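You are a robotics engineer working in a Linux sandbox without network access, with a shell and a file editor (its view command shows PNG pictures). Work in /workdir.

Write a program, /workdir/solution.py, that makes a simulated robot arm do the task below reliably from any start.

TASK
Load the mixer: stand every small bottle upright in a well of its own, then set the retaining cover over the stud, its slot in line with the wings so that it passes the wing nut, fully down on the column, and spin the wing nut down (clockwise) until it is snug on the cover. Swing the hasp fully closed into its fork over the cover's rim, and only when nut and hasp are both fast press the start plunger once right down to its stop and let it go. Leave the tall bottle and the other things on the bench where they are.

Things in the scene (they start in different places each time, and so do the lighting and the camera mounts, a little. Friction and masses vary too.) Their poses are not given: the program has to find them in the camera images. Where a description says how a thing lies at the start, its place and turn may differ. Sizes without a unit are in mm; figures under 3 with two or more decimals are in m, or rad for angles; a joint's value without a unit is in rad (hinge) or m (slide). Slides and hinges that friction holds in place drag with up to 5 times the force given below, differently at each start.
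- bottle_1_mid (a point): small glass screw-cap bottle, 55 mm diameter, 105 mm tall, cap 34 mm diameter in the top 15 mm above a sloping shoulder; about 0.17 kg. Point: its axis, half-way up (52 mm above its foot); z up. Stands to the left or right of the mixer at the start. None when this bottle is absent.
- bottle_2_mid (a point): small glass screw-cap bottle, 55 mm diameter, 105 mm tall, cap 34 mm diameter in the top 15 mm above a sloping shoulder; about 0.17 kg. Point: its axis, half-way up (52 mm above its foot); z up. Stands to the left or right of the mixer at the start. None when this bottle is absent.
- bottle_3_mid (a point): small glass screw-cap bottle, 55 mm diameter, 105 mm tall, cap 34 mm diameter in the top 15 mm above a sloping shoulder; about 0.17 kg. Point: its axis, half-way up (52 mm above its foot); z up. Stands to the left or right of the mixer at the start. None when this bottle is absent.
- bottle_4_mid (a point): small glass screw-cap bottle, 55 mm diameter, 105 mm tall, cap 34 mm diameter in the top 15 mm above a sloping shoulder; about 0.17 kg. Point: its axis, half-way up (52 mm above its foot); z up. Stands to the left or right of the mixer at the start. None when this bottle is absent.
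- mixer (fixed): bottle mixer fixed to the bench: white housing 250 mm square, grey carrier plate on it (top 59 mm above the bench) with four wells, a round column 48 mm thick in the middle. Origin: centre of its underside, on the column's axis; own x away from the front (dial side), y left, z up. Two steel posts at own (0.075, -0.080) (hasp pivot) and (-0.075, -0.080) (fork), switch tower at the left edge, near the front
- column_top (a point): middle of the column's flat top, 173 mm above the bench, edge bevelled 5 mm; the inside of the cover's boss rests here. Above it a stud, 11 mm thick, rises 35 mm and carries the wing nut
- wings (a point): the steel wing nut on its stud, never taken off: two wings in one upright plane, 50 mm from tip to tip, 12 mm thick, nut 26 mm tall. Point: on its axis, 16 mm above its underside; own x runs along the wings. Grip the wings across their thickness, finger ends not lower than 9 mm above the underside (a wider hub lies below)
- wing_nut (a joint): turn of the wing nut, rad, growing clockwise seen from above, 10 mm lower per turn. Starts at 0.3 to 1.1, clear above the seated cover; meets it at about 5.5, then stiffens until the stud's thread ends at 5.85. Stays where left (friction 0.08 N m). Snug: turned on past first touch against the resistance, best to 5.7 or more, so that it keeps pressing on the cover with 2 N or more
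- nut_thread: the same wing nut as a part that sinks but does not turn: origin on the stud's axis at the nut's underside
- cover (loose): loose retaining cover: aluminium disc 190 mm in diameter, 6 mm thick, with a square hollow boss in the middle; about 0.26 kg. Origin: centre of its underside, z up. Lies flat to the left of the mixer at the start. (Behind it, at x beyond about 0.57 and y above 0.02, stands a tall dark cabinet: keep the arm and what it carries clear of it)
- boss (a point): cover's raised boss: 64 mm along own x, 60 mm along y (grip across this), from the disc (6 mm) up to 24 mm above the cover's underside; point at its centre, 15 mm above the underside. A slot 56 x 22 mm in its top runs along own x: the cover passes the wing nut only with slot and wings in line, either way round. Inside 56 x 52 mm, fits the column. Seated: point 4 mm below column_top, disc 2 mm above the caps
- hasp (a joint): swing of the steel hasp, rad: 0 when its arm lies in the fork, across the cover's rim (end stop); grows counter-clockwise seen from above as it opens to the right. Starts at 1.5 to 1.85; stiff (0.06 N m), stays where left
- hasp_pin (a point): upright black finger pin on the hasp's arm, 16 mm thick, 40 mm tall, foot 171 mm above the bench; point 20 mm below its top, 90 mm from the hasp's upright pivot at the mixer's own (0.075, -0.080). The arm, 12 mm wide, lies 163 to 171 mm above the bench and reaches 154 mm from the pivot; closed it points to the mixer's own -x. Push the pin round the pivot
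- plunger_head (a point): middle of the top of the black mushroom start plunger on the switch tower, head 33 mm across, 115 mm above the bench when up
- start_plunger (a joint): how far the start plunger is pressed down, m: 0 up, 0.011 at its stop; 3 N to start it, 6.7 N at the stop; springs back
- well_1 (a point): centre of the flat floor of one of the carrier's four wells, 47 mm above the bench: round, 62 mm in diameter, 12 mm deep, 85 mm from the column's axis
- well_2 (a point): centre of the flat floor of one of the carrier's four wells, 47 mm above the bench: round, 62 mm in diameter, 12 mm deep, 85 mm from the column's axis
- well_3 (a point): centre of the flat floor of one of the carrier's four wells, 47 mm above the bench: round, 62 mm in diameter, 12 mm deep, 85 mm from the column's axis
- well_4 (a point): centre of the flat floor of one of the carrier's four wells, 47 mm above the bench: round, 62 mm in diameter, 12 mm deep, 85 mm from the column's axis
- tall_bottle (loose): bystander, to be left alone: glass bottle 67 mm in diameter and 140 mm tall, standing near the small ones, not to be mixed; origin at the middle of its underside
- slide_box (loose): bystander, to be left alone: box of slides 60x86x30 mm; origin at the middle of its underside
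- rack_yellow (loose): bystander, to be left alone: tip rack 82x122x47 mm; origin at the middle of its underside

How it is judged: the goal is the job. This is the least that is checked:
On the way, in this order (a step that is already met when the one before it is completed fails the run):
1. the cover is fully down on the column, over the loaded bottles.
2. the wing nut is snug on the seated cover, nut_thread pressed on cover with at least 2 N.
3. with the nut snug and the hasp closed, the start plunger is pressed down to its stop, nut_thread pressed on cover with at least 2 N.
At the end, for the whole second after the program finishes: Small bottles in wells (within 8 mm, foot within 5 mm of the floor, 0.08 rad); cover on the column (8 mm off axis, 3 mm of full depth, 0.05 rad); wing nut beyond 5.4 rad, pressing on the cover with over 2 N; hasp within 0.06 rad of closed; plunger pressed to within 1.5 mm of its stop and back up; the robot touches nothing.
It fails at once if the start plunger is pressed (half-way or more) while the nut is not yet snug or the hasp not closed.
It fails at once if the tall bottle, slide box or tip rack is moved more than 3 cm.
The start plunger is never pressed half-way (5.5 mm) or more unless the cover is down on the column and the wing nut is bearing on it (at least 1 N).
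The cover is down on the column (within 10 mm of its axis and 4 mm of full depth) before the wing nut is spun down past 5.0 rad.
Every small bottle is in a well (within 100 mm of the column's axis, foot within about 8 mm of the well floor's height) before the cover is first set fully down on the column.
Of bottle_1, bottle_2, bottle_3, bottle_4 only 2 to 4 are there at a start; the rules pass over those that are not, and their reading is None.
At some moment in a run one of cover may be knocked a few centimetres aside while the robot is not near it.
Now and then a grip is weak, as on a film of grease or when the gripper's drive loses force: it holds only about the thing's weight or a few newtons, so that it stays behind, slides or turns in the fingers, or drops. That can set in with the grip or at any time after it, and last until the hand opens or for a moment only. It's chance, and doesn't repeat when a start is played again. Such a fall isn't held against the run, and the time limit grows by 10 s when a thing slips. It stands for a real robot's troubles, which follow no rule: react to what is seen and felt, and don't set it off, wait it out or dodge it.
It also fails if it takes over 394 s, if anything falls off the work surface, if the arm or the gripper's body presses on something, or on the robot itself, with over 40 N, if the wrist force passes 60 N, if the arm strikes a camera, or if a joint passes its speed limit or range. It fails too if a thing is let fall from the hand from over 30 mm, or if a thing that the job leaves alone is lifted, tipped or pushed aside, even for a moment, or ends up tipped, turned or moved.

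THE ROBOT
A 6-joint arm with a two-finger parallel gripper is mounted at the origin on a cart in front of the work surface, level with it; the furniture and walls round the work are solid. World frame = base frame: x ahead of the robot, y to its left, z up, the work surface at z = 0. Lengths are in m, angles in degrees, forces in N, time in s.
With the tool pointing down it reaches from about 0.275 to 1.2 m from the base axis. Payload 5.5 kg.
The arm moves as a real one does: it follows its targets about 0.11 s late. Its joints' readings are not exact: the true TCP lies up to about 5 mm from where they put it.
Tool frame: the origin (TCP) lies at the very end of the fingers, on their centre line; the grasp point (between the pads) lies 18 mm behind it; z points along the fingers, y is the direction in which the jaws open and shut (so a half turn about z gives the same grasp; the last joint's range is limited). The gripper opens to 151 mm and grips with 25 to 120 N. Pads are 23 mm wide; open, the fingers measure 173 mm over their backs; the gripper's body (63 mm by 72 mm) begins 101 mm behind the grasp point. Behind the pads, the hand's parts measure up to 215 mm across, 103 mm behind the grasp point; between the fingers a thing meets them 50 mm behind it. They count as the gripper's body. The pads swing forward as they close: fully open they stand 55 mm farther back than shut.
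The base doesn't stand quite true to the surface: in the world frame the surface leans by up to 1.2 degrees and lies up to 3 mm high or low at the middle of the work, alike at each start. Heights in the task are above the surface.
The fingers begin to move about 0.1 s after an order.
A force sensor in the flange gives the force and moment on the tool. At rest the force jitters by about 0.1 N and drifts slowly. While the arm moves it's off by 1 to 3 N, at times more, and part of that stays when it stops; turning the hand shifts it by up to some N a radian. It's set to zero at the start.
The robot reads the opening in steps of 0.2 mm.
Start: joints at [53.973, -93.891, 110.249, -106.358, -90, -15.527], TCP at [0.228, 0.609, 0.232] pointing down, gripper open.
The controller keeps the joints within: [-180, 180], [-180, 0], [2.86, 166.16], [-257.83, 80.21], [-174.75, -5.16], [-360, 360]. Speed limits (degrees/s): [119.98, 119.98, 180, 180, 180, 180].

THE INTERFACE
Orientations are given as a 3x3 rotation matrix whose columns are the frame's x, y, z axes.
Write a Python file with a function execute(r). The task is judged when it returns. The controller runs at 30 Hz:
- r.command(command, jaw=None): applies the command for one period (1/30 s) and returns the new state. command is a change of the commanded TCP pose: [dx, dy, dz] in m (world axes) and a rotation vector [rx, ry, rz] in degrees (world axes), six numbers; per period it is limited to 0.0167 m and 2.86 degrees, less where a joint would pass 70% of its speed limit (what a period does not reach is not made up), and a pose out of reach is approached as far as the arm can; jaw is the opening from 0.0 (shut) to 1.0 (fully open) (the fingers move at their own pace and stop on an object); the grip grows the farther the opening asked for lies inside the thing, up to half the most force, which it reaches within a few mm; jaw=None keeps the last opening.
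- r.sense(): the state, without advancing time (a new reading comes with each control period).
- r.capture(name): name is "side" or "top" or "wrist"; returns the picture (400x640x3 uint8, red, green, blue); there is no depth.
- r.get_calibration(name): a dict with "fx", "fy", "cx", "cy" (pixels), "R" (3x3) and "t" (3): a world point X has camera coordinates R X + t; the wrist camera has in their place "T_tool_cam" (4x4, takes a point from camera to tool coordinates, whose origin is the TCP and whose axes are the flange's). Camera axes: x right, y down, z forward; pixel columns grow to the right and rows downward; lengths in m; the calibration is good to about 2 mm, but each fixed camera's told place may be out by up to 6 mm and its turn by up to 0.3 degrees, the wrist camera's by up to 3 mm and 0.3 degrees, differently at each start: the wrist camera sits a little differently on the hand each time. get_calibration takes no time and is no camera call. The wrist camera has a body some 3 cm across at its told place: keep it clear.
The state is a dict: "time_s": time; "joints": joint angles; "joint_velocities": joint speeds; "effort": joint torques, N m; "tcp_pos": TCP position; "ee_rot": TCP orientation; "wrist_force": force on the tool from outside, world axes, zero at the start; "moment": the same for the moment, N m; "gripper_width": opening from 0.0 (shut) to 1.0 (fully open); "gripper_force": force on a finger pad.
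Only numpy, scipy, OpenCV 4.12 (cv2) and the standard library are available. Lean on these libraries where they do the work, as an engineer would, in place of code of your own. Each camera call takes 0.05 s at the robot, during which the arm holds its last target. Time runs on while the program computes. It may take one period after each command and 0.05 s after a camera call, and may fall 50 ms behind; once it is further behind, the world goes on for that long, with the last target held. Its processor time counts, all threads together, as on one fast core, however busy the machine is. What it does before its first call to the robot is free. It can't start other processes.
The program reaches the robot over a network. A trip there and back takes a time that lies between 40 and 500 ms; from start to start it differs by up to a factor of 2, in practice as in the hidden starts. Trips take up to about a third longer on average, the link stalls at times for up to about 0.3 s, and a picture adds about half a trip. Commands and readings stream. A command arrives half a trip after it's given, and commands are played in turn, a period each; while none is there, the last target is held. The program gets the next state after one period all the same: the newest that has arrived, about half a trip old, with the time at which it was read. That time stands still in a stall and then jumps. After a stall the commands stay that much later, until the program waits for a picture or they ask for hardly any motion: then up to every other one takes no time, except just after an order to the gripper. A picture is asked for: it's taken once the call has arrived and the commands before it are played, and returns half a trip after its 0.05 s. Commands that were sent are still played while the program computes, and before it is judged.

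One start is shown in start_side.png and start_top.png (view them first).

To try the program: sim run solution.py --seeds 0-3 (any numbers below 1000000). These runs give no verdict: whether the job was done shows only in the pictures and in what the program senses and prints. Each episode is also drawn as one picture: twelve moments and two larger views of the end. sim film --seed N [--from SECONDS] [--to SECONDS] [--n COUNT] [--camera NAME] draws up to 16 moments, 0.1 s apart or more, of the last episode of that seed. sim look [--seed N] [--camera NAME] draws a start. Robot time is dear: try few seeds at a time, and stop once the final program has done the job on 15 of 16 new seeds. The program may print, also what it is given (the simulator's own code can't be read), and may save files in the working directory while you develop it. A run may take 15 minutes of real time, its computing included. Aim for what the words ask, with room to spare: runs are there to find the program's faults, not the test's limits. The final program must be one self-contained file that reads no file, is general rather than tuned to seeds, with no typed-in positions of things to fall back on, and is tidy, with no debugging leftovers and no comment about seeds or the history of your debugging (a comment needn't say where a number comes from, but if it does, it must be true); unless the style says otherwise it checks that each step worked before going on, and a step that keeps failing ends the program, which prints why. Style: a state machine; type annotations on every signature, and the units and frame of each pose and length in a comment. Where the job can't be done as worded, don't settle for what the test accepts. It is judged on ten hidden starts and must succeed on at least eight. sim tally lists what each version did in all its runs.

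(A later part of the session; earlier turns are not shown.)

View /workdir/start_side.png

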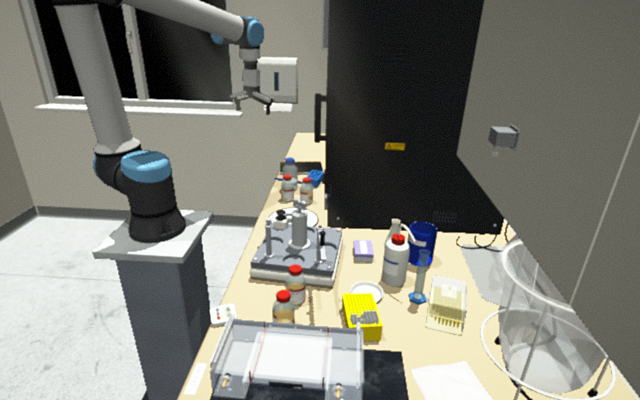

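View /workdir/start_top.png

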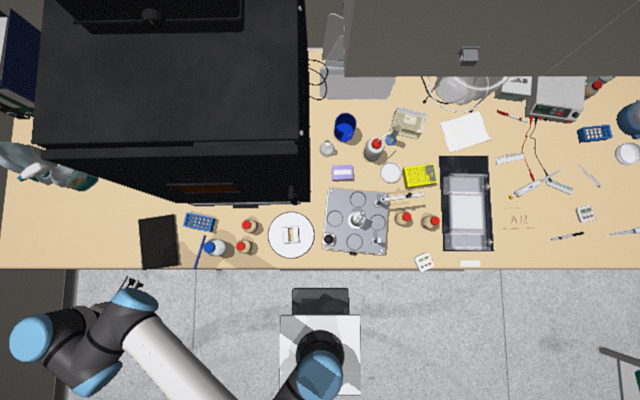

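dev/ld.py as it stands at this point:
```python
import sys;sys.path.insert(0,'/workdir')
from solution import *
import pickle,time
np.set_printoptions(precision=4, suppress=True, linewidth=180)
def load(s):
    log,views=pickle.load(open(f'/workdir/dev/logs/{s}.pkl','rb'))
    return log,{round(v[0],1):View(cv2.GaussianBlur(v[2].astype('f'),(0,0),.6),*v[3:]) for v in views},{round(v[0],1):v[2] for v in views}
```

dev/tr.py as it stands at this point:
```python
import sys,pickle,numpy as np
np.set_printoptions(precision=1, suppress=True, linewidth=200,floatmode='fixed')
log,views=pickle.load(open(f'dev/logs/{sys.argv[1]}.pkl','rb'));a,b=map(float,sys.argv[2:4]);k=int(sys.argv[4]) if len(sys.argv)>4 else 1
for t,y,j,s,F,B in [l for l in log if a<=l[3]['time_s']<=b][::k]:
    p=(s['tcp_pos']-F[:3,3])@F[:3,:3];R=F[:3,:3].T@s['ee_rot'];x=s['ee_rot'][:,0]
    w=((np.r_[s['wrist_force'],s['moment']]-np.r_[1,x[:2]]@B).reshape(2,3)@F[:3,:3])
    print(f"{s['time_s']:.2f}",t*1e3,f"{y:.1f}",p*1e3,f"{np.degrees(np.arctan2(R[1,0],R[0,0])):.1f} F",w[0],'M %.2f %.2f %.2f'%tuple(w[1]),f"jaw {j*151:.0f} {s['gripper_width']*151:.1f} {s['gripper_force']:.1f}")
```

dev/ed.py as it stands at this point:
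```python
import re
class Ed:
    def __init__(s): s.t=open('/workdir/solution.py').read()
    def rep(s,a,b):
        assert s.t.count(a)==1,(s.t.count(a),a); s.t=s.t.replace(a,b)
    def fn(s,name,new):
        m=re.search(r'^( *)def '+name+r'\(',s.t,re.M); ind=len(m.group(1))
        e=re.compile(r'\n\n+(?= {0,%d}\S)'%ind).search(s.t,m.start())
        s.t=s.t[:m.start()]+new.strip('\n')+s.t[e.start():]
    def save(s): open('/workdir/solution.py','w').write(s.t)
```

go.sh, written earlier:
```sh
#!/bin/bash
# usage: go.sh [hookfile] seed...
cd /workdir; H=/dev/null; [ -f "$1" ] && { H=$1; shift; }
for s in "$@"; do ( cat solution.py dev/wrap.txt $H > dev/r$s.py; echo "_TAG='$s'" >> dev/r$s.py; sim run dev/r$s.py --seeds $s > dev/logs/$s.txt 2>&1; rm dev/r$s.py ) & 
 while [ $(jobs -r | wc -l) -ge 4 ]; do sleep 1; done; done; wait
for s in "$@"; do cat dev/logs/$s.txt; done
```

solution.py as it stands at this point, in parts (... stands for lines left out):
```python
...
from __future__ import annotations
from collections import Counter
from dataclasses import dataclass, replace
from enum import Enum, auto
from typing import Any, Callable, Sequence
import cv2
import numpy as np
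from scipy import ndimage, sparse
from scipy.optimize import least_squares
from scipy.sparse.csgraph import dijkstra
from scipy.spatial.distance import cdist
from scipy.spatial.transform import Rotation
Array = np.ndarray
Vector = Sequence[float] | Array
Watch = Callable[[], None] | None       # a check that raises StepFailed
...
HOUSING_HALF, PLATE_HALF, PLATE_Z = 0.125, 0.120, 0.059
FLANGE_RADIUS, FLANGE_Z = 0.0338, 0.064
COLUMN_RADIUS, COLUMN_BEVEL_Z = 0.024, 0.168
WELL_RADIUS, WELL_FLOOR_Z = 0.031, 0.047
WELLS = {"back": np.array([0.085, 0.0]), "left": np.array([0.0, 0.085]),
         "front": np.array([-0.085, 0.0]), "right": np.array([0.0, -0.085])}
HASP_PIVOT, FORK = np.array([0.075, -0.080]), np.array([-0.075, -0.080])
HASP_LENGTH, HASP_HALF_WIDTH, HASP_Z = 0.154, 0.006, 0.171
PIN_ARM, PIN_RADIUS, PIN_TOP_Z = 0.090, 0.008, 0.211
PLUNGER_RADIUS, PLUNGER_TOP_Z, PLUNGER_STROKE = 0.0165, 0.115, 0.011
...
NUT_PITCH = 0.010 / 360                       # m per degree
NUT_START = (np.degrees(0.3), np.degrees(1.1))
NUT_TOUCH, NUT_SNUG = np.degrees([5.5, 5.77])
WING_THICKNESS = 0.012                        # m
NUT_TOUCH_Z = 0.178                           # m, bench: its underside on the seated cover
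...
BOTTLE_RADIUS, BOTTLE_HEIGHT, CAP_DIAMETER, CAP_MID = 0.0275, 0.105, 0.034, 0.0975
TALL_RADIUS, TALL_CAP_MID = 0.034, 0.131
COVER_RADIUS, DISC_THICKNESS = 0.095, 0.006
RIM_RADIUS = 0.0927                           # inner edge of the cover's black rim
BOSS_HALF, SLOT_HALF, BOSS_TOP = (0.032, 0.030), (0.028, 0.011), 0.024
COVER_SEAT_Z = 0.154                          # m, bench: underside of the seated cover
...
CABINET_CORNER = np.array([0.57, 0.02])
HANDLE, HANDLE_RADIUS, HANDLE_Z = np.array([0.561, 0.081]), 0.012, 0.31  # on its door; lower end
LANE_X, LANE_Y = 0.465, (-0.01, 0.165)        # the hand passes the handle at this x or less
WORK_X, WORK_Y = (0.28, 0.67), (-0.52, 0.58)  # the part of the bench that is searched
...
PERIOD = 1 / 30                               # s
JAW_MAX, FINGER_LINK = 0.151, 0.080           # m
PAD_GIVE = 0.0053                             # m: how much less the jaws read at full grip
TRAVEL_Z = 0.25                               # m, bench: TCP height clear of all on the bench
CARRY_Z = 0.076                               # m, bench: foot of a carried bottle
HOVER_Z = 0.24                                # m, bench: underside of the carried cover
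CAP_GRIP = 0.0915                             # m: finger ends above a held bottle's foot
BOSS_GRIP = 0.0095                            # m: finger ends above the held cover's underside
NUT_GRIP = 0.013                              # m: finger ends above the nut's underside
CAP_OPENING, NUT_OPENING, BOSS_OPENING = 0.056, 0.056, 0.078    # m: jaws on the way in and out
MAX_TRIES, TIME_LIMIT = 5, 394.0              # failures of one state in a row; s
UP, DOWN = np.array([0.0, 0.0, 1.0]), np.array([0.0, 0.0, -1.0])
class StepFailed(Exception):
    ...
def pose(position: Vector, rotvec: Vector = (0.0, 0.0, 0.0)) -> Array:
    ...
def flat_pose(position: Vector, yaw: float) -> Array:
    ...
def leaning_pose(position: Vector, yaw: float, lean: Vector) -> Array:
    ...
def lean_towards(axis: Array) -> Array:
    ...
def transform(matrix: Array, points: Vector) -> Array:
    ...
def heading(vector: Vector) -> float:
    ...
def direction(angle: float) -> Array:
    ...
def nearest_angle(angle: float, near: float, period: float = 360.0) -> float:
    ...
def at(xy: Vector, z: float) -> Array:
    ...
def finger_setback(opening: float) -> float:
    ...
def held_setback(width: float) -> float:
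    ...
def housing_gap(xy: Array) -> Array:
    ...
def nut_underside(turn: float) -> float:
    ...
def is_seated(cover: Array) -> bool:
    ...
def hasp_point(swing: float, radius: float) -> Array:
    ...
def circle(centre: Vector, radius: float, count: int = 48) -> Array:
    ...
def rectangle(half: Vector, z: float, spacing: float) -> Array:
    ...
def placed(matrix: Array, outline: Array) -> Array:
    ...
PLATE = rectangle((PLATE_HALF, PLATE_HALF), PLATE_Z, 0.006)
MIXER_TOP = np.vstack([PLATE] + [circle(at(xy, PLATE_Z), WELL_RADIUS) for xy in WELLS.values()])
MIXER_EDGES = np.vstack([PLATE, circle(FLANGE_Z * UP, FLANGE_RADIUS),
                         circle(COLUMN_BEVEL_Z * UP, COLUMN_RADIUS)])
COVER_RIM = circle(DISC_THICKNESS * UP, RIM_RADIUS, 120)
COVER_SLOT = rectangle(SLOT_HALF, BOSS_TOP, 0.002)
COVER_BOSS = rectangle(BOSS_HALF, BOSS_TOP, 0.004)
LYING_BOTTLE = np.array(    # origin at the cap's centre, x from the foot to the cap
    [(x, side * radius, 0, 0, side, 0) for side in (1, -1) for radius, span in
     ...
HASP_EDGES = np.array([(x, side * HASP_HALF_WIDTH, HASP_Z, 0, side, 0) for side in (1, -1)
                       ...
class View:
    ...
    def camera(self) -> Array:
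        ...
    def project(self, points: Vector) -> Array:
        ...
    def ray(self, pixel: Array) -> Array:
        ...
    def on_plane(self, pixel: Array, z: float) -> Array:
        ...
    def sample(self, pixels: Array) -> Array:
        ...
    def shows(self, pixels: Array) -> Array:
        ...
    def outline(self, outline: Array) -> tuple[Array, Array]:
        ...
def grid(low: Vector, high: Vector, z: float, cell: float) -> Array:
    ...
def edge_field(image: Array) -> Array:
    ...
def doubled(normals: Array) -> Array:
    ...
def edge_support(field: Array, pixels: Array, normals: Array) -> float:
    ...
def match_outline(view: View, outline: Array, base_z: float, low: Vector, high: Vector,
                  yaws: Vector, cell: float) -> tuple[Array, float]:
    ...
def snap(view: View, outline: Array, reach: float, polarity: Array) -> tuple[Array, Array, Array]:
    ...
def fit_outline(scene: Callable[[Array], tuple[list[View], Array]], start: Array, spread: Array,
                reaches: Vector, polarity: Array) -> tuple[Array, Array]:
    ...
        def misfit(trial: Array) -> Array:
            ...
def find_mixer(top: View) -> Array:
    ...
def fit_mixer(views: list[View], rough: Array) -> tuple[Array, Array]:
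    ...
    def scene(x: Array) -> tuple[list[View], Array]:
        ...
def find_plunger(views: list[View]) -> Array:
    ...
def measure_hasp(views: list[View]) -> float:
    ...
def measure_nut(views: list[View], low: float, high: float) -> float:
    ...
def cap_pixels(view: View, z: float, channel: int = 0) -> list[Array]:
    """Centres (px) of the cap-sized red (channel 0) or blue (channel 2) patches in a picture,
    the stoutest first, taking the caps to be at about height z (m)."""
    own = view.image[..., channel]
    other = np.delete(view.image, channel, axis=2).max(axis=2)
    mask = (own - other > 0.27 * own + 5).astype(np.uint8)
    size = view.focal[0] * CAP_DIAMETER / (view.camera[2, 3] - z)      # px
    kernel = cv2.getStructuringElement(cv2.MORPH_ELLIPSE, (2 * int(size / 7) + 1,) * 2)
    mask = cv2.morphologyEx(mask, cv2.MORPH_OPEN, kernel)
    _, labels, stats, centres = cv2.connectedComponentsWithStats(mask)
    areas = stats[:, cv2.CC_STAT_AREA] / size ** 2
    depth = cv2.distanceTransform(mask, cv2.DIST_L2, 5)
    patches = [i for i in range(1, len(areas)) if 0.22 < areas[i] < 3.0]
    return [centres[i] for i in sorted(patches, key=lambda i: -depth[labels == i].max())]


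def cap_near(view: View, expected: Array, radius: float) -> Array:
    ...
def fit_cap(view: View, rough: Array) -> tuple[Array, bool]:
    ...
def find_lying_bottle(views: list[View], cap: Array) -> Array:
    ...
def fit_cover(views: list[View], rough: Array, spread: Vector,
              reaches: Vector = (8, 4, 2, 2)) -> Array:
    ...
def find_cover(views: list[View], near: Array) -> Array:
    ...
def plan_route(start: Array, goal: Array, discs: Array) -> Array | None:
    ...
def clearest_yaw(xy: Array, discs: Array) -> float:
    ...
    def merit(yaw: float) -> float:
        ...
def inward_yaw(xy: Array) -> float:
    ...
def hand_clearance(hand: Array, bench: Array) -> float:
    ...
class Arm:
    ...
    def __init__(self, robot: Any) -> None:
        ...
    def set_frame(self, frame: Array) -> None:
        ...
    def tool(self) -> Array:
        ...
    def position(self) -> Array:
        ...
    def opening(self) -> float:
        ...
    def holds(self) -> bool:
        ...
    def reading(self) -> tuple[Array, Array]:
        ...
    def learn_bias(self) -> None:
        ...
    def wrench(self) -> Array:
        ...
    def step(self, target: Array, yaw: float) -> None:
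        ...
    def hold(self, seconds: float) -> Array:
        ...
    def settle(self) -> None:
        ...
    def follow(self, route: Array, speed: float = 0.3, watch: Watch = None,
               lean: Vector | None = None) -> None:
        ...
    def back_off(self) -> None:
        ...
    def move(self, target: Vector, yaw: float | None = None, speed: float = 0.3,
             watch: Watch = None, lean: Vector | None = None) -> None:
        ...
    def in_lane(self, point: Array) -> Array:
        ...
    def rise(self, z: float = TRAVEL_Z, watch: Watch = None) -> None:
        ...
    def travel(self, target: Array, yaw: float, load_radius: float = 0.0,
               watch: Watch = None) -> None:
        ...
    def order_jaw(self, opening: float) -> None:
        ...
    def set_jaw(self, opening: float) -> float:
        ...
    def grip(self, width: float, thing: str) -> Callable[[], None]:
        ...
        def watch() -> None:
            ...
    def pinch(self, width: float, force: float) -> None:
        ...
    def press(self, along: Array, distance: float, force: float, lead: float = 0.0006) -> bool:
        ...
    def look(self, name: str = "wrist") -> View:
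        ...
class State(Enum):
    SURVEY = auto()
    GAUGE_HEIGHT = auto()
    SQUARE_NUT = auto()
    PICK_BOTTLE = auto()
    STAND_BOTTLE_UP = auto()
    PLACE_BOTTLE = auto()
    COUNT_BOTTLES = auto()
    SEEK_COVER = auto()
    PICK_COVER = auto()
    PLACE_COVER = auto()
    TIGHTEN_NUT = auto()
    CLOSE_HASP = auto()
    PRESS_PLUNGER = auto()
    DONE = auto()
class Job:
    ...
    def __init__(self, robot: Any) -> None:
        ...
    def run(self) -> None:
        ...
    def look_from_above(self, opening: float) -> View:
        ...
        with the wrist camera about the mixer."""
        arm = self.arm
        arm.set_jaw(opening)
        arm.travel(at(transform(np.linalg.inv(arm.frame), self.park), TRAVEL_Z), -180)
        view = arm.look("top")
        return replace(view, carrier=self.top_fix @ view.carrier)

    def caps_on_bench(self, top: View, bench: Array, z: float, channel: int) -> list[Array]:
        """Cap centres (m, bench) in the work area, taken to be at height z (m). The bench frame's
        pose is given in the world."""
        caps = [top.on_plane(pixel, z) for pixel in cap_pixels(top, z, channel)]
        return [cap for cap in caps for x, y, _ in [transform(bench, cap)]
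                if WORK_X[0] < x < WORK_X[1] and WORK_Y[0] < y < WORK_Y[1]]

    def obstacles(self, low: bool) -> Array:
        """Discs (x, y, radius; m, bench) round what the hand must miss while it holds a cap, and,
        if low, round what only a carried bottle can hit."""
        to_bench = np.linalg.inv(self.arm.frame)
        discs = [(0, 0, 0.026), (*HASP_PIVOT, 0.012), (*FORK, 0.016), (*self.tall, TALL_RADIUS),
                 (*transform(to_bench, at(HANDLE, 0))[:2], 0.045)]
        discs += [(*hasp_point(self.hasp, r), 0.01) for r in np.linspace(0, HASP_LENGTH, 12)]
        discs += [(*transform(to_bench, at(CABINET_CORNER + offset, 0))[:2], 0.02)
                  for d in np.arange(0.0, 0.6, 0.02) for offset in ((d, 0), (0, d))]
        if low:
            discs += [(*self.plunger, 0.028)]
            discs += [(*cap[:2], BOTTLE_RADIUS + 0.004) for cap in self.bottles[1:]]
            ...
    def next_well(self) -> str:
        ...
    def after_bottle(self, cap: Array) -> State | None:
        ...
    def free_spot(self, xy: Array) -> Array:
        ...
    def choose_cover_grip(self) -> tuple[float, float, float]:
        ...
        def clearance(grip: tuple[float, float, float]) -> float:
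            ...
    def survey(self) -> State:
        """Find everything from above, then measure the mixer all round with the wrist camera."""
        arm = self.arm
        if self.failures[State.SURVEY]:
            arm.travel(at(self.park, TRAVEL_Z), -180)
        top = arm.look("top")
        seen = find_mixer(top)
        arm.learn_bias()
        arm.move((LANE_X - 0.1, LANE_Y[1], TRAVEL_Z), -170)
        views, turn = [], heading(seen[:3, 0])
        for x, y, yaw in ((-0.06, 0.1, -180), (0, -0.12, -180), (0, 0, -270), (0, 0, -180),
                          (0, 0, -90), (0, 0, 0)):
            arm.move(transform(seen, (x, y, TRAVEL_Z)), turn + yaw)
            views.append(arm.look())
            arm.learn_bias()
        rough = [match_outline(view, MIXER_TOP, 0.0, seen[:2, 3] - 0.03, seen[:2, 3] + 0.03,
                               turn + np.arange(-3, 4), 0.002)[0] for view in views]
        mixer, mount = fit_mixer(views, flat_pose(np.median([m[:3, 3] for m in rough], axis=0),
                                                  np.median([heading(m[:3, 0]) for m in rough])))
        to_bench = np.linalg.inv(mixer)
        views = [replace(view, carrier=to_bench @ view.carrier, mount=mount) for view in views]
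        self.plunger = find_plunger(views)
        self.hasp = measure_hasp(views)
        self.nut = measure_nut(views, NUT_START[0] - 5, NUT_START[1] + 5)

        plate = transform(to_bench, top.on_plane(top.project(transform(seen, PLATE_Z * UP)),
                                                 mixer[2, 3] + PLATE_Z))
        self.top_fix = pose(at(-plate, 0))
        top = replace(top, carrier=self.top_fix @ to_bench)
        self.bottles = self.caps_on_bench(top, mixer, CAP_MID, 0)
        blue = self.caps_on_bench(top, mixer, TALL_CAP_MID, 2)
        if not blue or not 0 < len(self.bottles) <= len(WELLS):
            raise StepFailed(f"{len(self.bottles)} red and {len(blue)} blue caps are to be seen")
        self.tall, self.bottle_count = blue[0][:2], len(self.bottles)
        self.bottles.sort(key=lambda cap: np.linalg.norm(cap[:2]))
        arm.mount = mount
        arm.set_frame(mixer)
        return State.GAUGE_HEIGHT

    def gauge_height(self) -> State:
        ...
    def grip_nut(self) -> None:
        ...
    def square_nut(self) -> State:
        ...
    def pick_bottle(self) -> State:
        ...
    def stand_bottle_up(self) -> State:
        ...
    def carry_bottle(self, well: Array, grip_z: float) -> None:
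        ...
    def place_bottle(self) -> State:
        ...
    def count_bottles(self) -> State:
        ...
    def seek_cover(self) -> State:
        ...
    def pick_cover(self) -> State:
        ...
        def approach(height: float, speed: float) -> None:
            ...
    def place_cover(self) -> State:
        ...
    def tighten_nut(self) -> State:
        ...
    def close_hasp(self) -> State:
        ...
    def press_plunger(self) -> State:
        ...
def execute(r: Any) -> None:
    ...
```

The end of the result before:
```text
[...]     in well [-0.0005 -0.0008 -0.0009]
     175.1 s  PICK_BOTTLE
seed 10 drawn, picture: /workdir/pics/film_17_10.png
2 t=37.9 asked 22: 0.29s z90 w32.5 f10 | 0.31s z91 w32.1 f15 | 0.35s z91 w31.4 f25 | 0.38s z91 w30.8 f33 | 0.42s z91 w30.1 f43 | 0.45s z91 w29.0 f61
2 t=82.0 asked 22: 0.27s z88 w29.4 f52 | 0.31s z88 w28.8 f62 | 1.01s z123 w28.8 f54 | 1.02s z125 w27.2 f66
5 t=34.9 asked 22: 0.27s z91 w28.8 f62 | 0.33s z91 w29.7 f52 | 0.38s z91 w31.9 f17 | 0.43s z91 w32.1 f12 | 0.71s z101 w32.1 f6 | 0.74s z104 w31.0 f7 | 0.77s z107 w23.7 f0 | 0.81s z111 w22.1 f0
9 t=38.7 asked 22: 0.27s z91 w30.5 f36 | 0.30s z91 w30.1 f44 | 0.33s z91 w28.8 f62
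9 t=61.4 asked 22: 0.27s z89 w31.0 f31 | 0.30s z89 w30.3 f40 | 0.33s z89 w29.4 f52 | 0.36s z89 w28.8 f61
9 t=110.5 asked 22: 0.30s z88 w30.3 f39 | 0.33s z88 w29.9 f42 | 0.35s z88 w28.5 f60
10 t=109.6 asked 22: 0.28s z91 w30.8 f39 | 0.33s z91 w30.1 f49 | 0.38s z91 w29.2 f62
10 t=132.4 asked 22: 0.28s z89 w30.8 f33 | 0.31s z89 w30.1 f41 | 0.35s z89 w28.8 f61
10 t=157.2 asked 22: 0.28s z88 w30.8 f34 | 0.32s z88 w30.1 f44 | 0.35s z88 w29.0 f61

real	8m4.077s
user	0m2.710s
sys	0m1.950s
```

```bash
cd /workdir/dev; cat > t4.py <<'E'
from ld import *
log,V,raw=load(10);ts=sorted(V);print(ts)
ims=[]
for t in ts:
    v=V[t]
    if v.camera[2,3]>1:
        print(t,[(p.round(1),v.on_plane(p,CAP_MID)) for p in cap_pixels(v,CAP_MID)])
        if len(ims)<1:ims.append(cv2.resize(raw[t][130:290,160:480,::-1],None,fx=5,fy=5,interpolation=cv2.INTER_CUBIC))
cv2.imwrite('/tmp/a.png',ims[0])
E
python3 t4.py; cd ..; python3 dev/tr.py 10 175 180 8
```

View /tmp/a.png

View /workdir/pics/film_17_10.png

```text
[0.3, 6.4, 8.4, 10.9, 13.5, 16.1, 18.6, 25.7, 29.9, 31.9, 34.6, 37.1, 39.7, 42.3, 49.5, 53.7, 55.7, 58.3, 60.8, 63.4, 66.0, 73.1, 77.3, 79.3, 81.9, 84.4, 87.0, 89.5, 105.8, 107.4, 113.8, 124.3, 128.4, 130.1, 138.5, 149.0, 153.2, 155.0, 164.5, 175.1]
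0.3 [(array([396.9, 226.8]), array([ 0.4709, -0.3317,  0.0975])), (array([203.3, 250.1]), array([0.402 , 0.4258, 0.0975])), (array([573.7,  80.4]), array([ 1.0619, -1.109 ,  0.0975])), (array([256.8, 251.5]), array([0.3906, 0.2192, 0.0975])), (array([364.9, 140.7]), array([ 0.8232, -0.2215,  0.0975])), (array([186.5, 187.4]), array([0.6503, 0.4948, 0.0975])), (array([207.7, 186.7]), array([0.6507, 0.411 , 0.0975])), (array([485.5, 109. ]), array([ 0.9459, -0.7262,  0.0975])), (array([538.8, 108.4]), array([ 0.9433, -0.9484,  0.0975])), (array([512.3, 113.7]), array([ 0.9231, -0.8358,  0.0975])), (array([514.8, 169.5]), array([ 0.6887, -0.8226,  0.0975])), (array([222.6, 186.4]), array([0.6506, 0.3526, 0.0975]))]
25.7 [(array([396.9, 226.8]), array([ 0.4709, -0.3317,  0.0975])), (array([203.3, 250.1]), array([0.402 , 0.4258, 0.0975])), (array([573.7,  80.4]), array([ 1.0619, -1.109 ,  0.0975])), (array([256.8, 251.5]), array([0.3906, 0.2192, 0.0975])), (array([364.9, 140.7]), array([ 0.8232, -0.2215,  0.0975])), (array([187.2, 187.8]), array([0.6488, 0.4921, 0.0975])), (array([485.5, 109. ]), array([ 0.9459, -0.7262,  0.0975])), (array([538.8, 108.4]), array([ 0.9433, -0.9484,  0.0975])), (array([512.3, 113.7]), array([ 0.9231, -0.8358,  0.0975])), (array([514.8, 169.5]), array([ 0.6887, -0.8226,  0.0975])), (array([199. , 186.6]), array([0.6521, 0.4455, 0.0975])), (array([215.2, 186.7]), array([0.65  , 0.3817, 0.0975]))]
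49.5 [(array([396.9, 226.8]), array([ 0.4709, -0.3317,  0.0975])), (array([203.2, 250.1]), array([0.4019, 0.4261, 0.0975])), (array([573.7,  80.4]), array([ 1.0619, -1.109 ,  0.0975])), (array([256.8, 251.5]), array([0.3906, 0.2192, 0.0975])), (array([364.9, 140.6]), array([ 0.8238, -0.2216,  0.0975])), (array([187.6, 187.8]), array([0.6487, 0.4902, 0.0975])), (array([218. , 186.3]), array([0.6512, 0.3705, 0.0975])), (array([485.5, 109. ]), array([ 0.9459, -0.7262,  0.0975])), (array([538.8, 108.4]), array([ 0.9433, -0.9484,  0.0975])), (array([512.3, 113.7]), array([ 0.9231, -0.8358,  0.0975])), (array([514.8, 169.5]), array([ 0.6887, -0.8226,  0.0975])), (array([205.7, 186.8]), array([0.6509, 0.4191, 0.0975]))]
73.1 [(array([396.9, 226.8]), array([ 0.4709, -0.3317,  0.0975])), (array([203.2, 250.1]), array([0.4019, 0.4261, 0.0975])), (array([253.7, 252.3]), array([0.3877, 0.2311, 0.0975])), (array([573.7,  80.4]), array([ 1.0619, -1.109 ,  0.0975])), (array([364.9, 140.6]), array([ 0.8238, -0.2216,  0.0975])), (array([193.2, 187.4]), array([0.6496, 0.4682, 0.0975])), (array([485.5, 109. ]), array([ 0.9459, -0.7262,  0.0975])), (array([538.8, 108.4]), array([ 0.9433, -0.9484,  0.0975])), (array([512.3, 113.7]), array([ 0.9231, -0.8358,  0.0975])), (array([514.8, 169.5]), array([ 0.6887, -0.8226,  0.0975]))]
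175.19 [-85.0  -0.0 189.5] -0.0 [-85.0   0.0 189.5] -0.0 F [ 0.2 -0.1 -0.1] M 0.04 -0.01 -0.01 jaw 56 56.0 0.0
175.47 [-85.0  -0.0 210.4] -0.0 [-85.1   0.0 189.7] -0.0 F [ 0.1  0.2 -0.5] M 0.04 -0.00 0.01 jaw 56 56.0 0.0
175.72 [-85.0  -0.0 244.2] -0.0 [-85.1   0.1 205.4] -0.0 F [-0.5 -0.4 -0.2] M 0.02 -0.01 -0.02 jaw 56 56.0 0.0
176.00 [-84.9   1.4 250.0] -1.8 [-84.8  -0.1 240.5] -0.0 F [ 0.5 -0.3  0.7] M 0.02 0.01 0.00 jaw 56 56.0 0.0
176.26 [-84.5  11.0 250.0] -14.4 [-84.9   0.7 250.0] -1.1 F [-0.1  0.4  0.3] M -0.02 -0.01 -0.01 jaw 56 56.0 0.0
176.52 [-83.7  25.7 250.0] -33.5 [-84.6   8.2 250.0] -10.8 F [-0.4 -0.3  0.6] M -0.01 -0.00 0.00 jaw 56 56.0 0.0
176.78 [-83.0  40.3 250.0] -52.7 [-83.9  21.9 250.0] -28.6 F [-0.9  0.4  0.3] M 0.04 0.01 0.00 jaw 56 56.0 0.0
177.07 [-82.3  55.0 250.0] -71.8 [-83.1  37.9 250.0] -49.5 F [-0.7 -0.6 -1.3] M 0.04 0.01 0.01 jaw 56 56.0 0.0
177.32 [-81.6  69.7 250.0] -91.0 [-82.4  52.2 250.0] -68.1 F [-0.1  0.2  0.1] M 0.06 0.01 -0.00 jaw 56 56.0 0.0
177.60 [-80.9  84.4 250.0] -110.2 [-81.7  67.3 250.0] -87.9 F [-0.6 -0.5  0.2] M 0.05 -0.00 0.00 jaw 56 56.0 0.0
177.84 [-80.1  99.0 250.0] -129.3 [-81.0  80.6 250.0] -105.2 F [0.8 0.3 0.1] M 0.04 -0.01 0.00 jaw 56 56.0 0.0
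178.12 [-79.4 113.7 250.0] -148.5 [-80.3  96.2 250.0] -125.6 F [-0.1  0.0  0.9] M 0.05 -0.01 0.00 jaw 56 56.0 0.0
178.40 [-78.7 128.4 250.0] -167.6 [-79.5 111.3 250.0] -145.3 F [ 0.0 -0.5  0.5] M 0.06 -0.03 -0.00 jaw 56 56.0 0.0
178.67 [-80.9 166.0 250.0] -180.0 [-78.8 126.0 250.0] -164.5 F [0.3 0.2 0.3] M 0.05 -0.02 -0.01 jaw 56 56.0 0.0
178.93 [-88.3 245.4 250.0] -180.0 [-79.4 152.5 250.0] -179.3 F [-0.7 -1.8  0.2] M -0.26 -0.07 -0.02 jaw 56 56.0 0.0
179.18 [-88.7 323.5 250.0] -180.0 [-86.1 225.0 250.0] -180.0 F [1.6 0.3 0.2] M 0.05 -0.02 -0.01 jaw 56 56.0 0.0
179.46 [-52.1 394.5 250.0] -180.0 [-91.5 308.8 250.1] -180.0 F [-2.2 -0.4 -0.6] M 0.15 0.42 -0.02 jaw 56 56.0 0.0
179.72 [-15.6 465.4 250.0] -180.0 [-60.2 378.2 250.3] -180.0 F [-0.1  0.9  2.2] M 0.06 -0.04 -0.00 jaw 56 56.0 0.0
```

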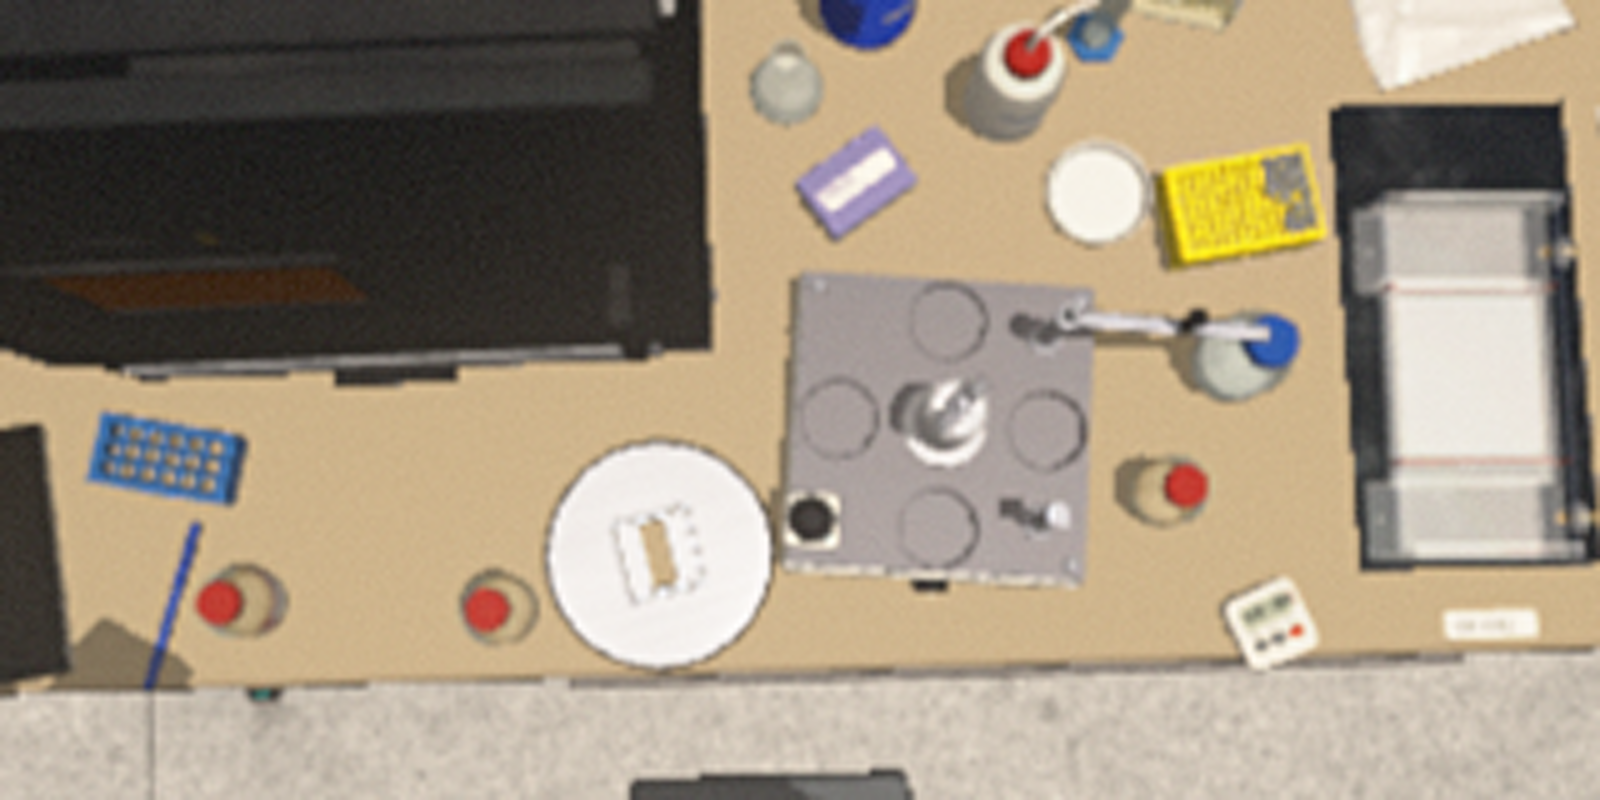

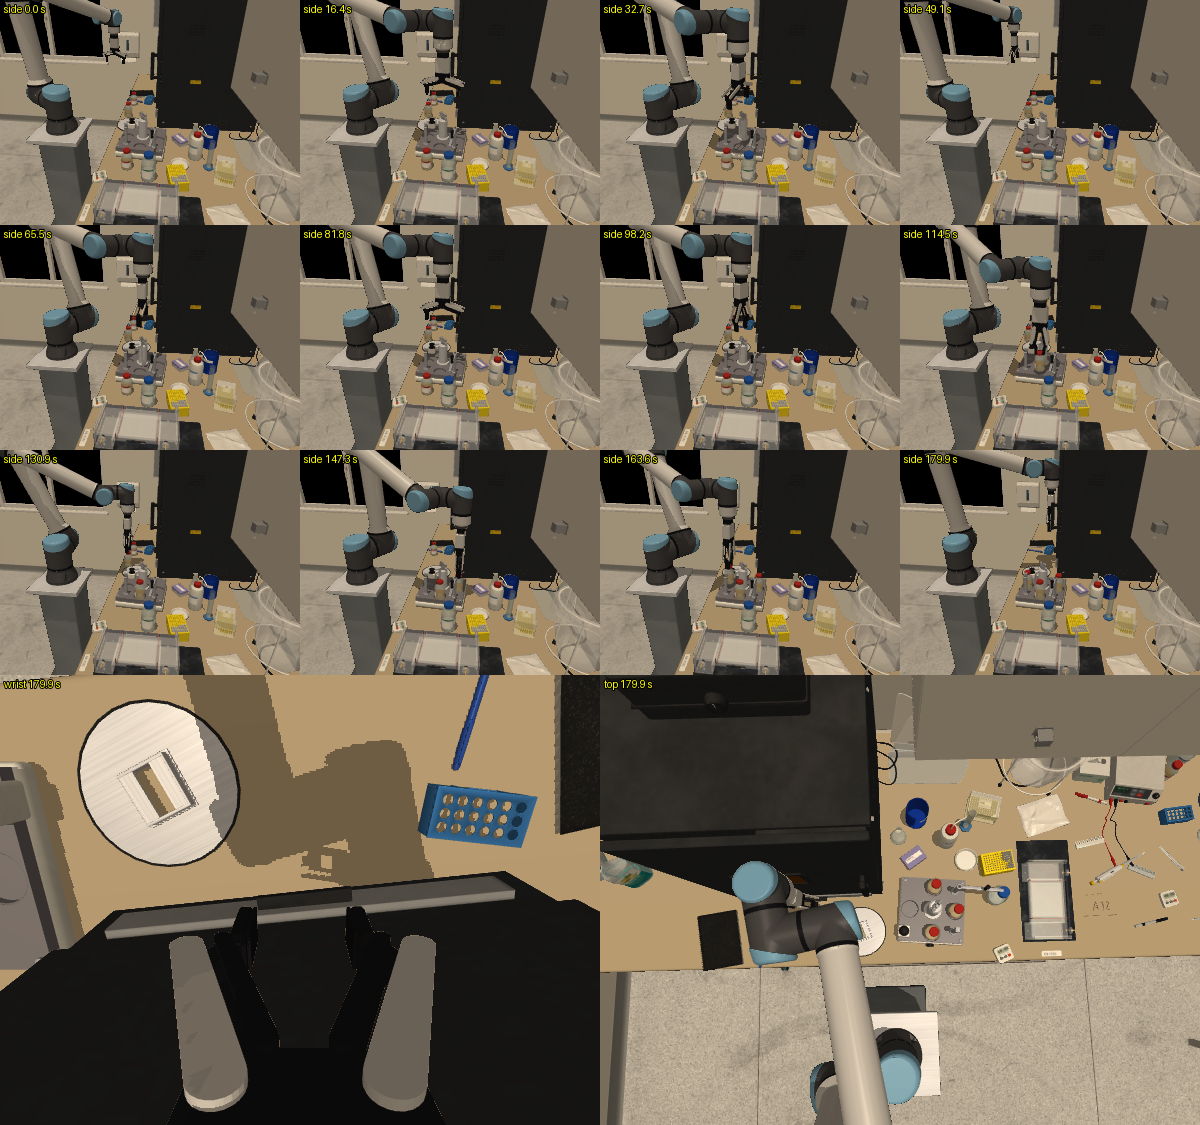

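```bash
cd /workdir; python3 - <<'E'
import sys;sys.path.insert(0,'dev')
from ed import Ed
e=Ed()
e.fn('caps_on_bench','''
    def caps_on_bench(self, top: View, bench: Array, z: float, channel: int) -> list[Array]:
        """Cap centres (m, bench) in the work area, taken to be at height z (m). The bench frame's
        pose is given in the world."""
        caps: list[Array] = []
        for pixel in cap_pixels(top, z, channel):
            cap = top.on_plane(pixel, z)
            xy = transform(bench, cap)[:2]
            in_area = WORK_X[0] < xy[0] < WORK_X[1] and WORK_Y[0] < xy[1] < WORK_Y[1]
            is_new = all(np.linalg.norm(cap - other) > CAP_DIAMETER for other in caps)
            if in_area and is_new and not np.all(xy > CABINET_CORNER + 0.02):
                caps.append(cap)
        return caps
''')
e.rep('''    mask = cv2.morphologyEx(mask, cv2.MORPH_OPEN, kernel)
''','''    if channel == 2:    # joins a cap that the hasp's arm crosses, and a rack into one large patch
        mask = cv2.morphologyEx(mask, cv2.MORPH_CLOSE, kernel, iterations=3)
    mask = cv2.morphologyEx(mask, cv2.MORPH_OPEN, kernel)
''')
e.save()
E
cd dev; cat > t4.py <<'E'
from ld import *
import glob,os
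for f in sorted(glob.glob('logs/*.pkl')):
    s=os.path.basename(f)[:-4];log,V,raw=load(s);F=log[-1][4];j=Job.__new__(Job)
    for t,v in V.items():
        if v.camera[2,3]>1:
            top=replace(v,carrier=np.linalg.inv(F));print(s,t,len(j.caps_on_bench(top,F,CAP_MID,0)),j.caps_on_bench(top,F,.131,2))
E
python3 t4.py
cat > hA.txt <<'E'
def _hook(job):
    def sq():
        a=job.arm;a.set_jaw(0)
        for cap,ang in zip(list(job.bottles),_ANG):
            d=direction(ang);y=nearest_angle(ang,-180,180)
            a.travel(a.in_lane(at(cap-.04*d,TRAVEL_Z)),y);a.move(at(cap-.04*d,.092));a.move(at(cap+.04*d,.092),speed=.05);a.rise()
        return State.COUNT_BOTTLES
    job.square_nut=sq
    job.seek_cover=lambda:State.DONE
_ANG={'4':(200,-80),'8':(0,-120)}
E
cat > hB.txt <<'E'
def _hook(job):
    orig=job.place_cover;n=[0]
    def sq():
        job.grip_nut();job.arm.set_jaw(.056);return State.SEEK_COVER
    job.square_nut=sq
    def pc():
        n[0]+=1
        if n[0]>1:return orig()
        a=job.arm;g=BOSS_GRIP-held_setback(.06)
        a.travel((HOVER_Z+g)*UP+[.002,.001,0],-job.nut-180+_D,COVER_RADIUS);a.move(at(a.target,.216+g),speed=.05);a.press(DOWN,.03,3.);a.set_jaw(.078)
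        raise StepFailed('staged')
    job.place_cover=pc;job.tighten_nut=lambda:State.DONE
_D=25
E
cd ..; (cat dev/hA.txt; echo "_ANG=_ANG['4']") > dev/hA4.txt; (cat dev/hA.txt; echo "_ANG=_ANG['8']") > dev/hA8.txt
(dev/go.sh dev/hA4.txt 4 & dev/go.sh dev/hA8.txt 8 & dev/go.sh dev/hB.txt 6; wait)
```

```text
0 0.2 4 [array([-0.0146, -0.2824,  0.131 ]), array([-0.0899,  0.5718,  0.131 ]), array([-0.0775,  0.642 ,  0.131 ])]
1 0.2 3 [array([-0.0655,  0.5746,  0.131 ])]
10 0.3 3 [array([ 0.0686, -0.2391,  0.131 ])]
10 25.7 3 [array([ 0.0686, -0.2391,  0.131 ])]
10 49.5 3 [array([ 0.0686, -0.2391,  0.131 ])]
10 73.1 3 [array([ 0.0696, -0.2389,  0.131 ])]
2 0.2 3 [array([-0.0721, -0.1864,  0.131 ]), array([-0.0675,  0.5608,  0.131 ]), array([-0.0568,  0.6457,  0.131 ])]
2 101.8 3 [array([-0.0721, -0.1864,  0.131 ]), array([-0.0675,  0.5608,  0.131 ]), array([-0.0612,  0.6501,  0.131 ])]
2 103.1 3 [array([-0.0721, -0.1864,  0.131 ]), array([-0.0566,  0.6453,  0.131 ]), array([-0.0697,  0.5592,  0.131 ])]
3 0.2 4 [array([-0.1134,  0.5793,  0.131 ])]
3 112.5 4 [array([-0.1134,  0.5793,  0.131 ])]
4 0.2 2 [array([-0.21  ,  0.4657,  0.131 ]), array([-0.0878,  0.5522,  0.131 ]), array([-0.0846,  0.6356,  0.131 ])]
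5 0.2 3 [array([-0.1656,  0.5115,  0.131 ]), array([-0.0611,  0.5423,  0.131 ])]
5 42.2 3 [array([-0.1656,  0.5113,  0.131 ]), array([-0.0643,  0.5423,  0.131 ])]
5 108.7 3 [array([-0.1658,  0.5111,  0.131 ]), array([-0.0643,  0.5423,  0.131 ])]
5 109.8 3 [array([-0.1656,  0.5113,  0.131 ]), array([-0.0646,  0.5421,  0.131 ])]
6 0.2 4 [array([-0.1415,  0.4306,  0.131 ]), array([-0.0257,  0.6449,  0.131 ]), array([-0.0442,  0.5578,  0.131 ])]
7 0.2 4 [array([-0.0161, -0.2838,  0.131 ])]
8 0.2 2 [array([-0.0004, -0.295 ,  0.131 ])]
9 0.2 4 [array([-0.0537, -0.272 ,  0.131 ]), array([0.035, 0.65 , 0.131]), array([0.0117, 0.5642, 0.131 ]), array([0.0074, 0.6092, 0.131 ])]
9 131.5 4 [array([-0.0537, -0.272 ,  0.131 ]), array([0.0194, 0.5703, 0.131 ]), array([0.0337, 0.6495, 0.131 ]), array([0.0074, 0.6092, 0.131 ])]
9 132.9 4 [array([-0.0537, -0.272 ,  0.131 ]), array([0.0211, 0.6059, 0.131 ]), array([0.0343, 0.6504, 0.131 ]), array([0.0121, 0.5641, 0.131 ])]
seed 6: ran (78.63 s, 0.97 s of it while the program computed)
  peaks (forces smoothed over 0.04 s; joint_speed as a share of its limit): {'wrist_N': 22.51, 'joint_speed': 0.44}
  printed:
       0.0 s  SURVEY
      18.7 s  GAUGE_HEIGHT
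      27.6 s  SQUARE_NUT
      33.5 s  SEEK_COVER
    cover from above [-0.0779  0.2664  0.    ] 0.8803153038024902
      39.8 s  PICK_COVER
    cover [-0.0768  0.2724 -0.0003] [-0.0047  0.0008  1.    ] -199.7657686267869 -180.0 0.0 0.0
      50.6 s  PLACE_COVER
              failed: staged
      66.5 s  SEEK_COVER
    cover from above [ 0.0031 -0.0066  0.154 ] 0.8532956838607788
      71.4 s  PICK_COVER
      77.1 s  TIGHTEN_NUT
    Mixer loaded, fastened and started.
    END 77.0833 plunger [-0.085   0.1029] tall [-0.1392  0.4225] frame [ 0.5216 -0.1505  0.0004] -2.234363425827934
seed 6 drawn, picture: /workdir/pics/film_22_6.png
1 run
seed 4: ran (94.87 s, 0.81 s of it while the program computed)
  peaks (forces smoothed over 0.04 s; joint_speed as a share of its limit): {'wrist_N': 24.0, 'joint_speed': 0.58}
  printed:
       0.0 s  SURVEY
      18.4 s  GAUGE_HEIGHT
      23.9 s  SQUARE_NUT
      38.8 s  COUNT_BOTTLES
      42.5 s  PICK_BOTTLE
      51.4 s  PLACE_BOTTLE
    slide 6.769950490287391e-06 foot 0.04672097121813509 0.02898939655172414
    in well [ 0.      0.0006 -0.0007]
      65.0 s  PICK_BOTTLE
      73.3 s  PLACE_BOTTLE
    slide 0.0007013320947969748 foot 0.046673416165550874 0.02898939655172414
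    in well [-0.0002  0.0006 -0.0003]
      87.9 s  COUNT_BOTTLES
      93.4 s  SEEK_COVER
    Mixer loaded, fastened and started.
    END 93.3667 plunger [-0.0847  0.1029] tall [-0.1993  0.4562] frame [ 0.5297 -0.1455  0.0004] -6.333570498108364
seed 4 drawn, picture: /workdir/pics/film_21_4.png
1 run
seed 8: ran (104.32 s, 0.98 s of it while the program computed)
  peaks (forces smoothed over 0.04 s; joint_speed as a share of its limit): {'wrist_N': 21.4, 'joint_speed': 0.44}
  printed:
       0.0 s  SURVEY
      17.4 s  GAUGE_HEIGHT
      24.0 s  SQUARE_NUT
      39.0 s  COUNT_BOTTLES
      42.4 s  PICK_BOTTLE
      50.6 s  PLACE_BOTTLE
              failed: the bottle has slipped
      51.6 s  COUNT_BOTTLES
      57.6 s  PICK_BOTTLE
      66.0 s  PLACE_BOTTLE
    slide 0.0006680754672511724 foot 0.04550424626971175 0.028546810344827585
    in well [-0.0006  0.0002 -0.0016]
      77.4 s  PICK_BOTTLE
      84.9 s  PLACE_BOTTLE
    slide 0.0007582334600159946 foot 0.0462636121925879 0.029210689655172414
    in well [-0.0002  0.0009 -0.001 ]
      97.5 s  COUNT_BOTTLES
     102.9 s  SEEK_COVER
    Mixer loaded, fastened and started.
    END 102.8583 plunger [-0.085   0.1029] tall [ 0.003  -0.3019] frame [ 0.5176 -0.1311  0.0003] 3.4551533758798834
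seed 8 drawn, picture: /workdir/pics/film_20_8.png
1 run
```

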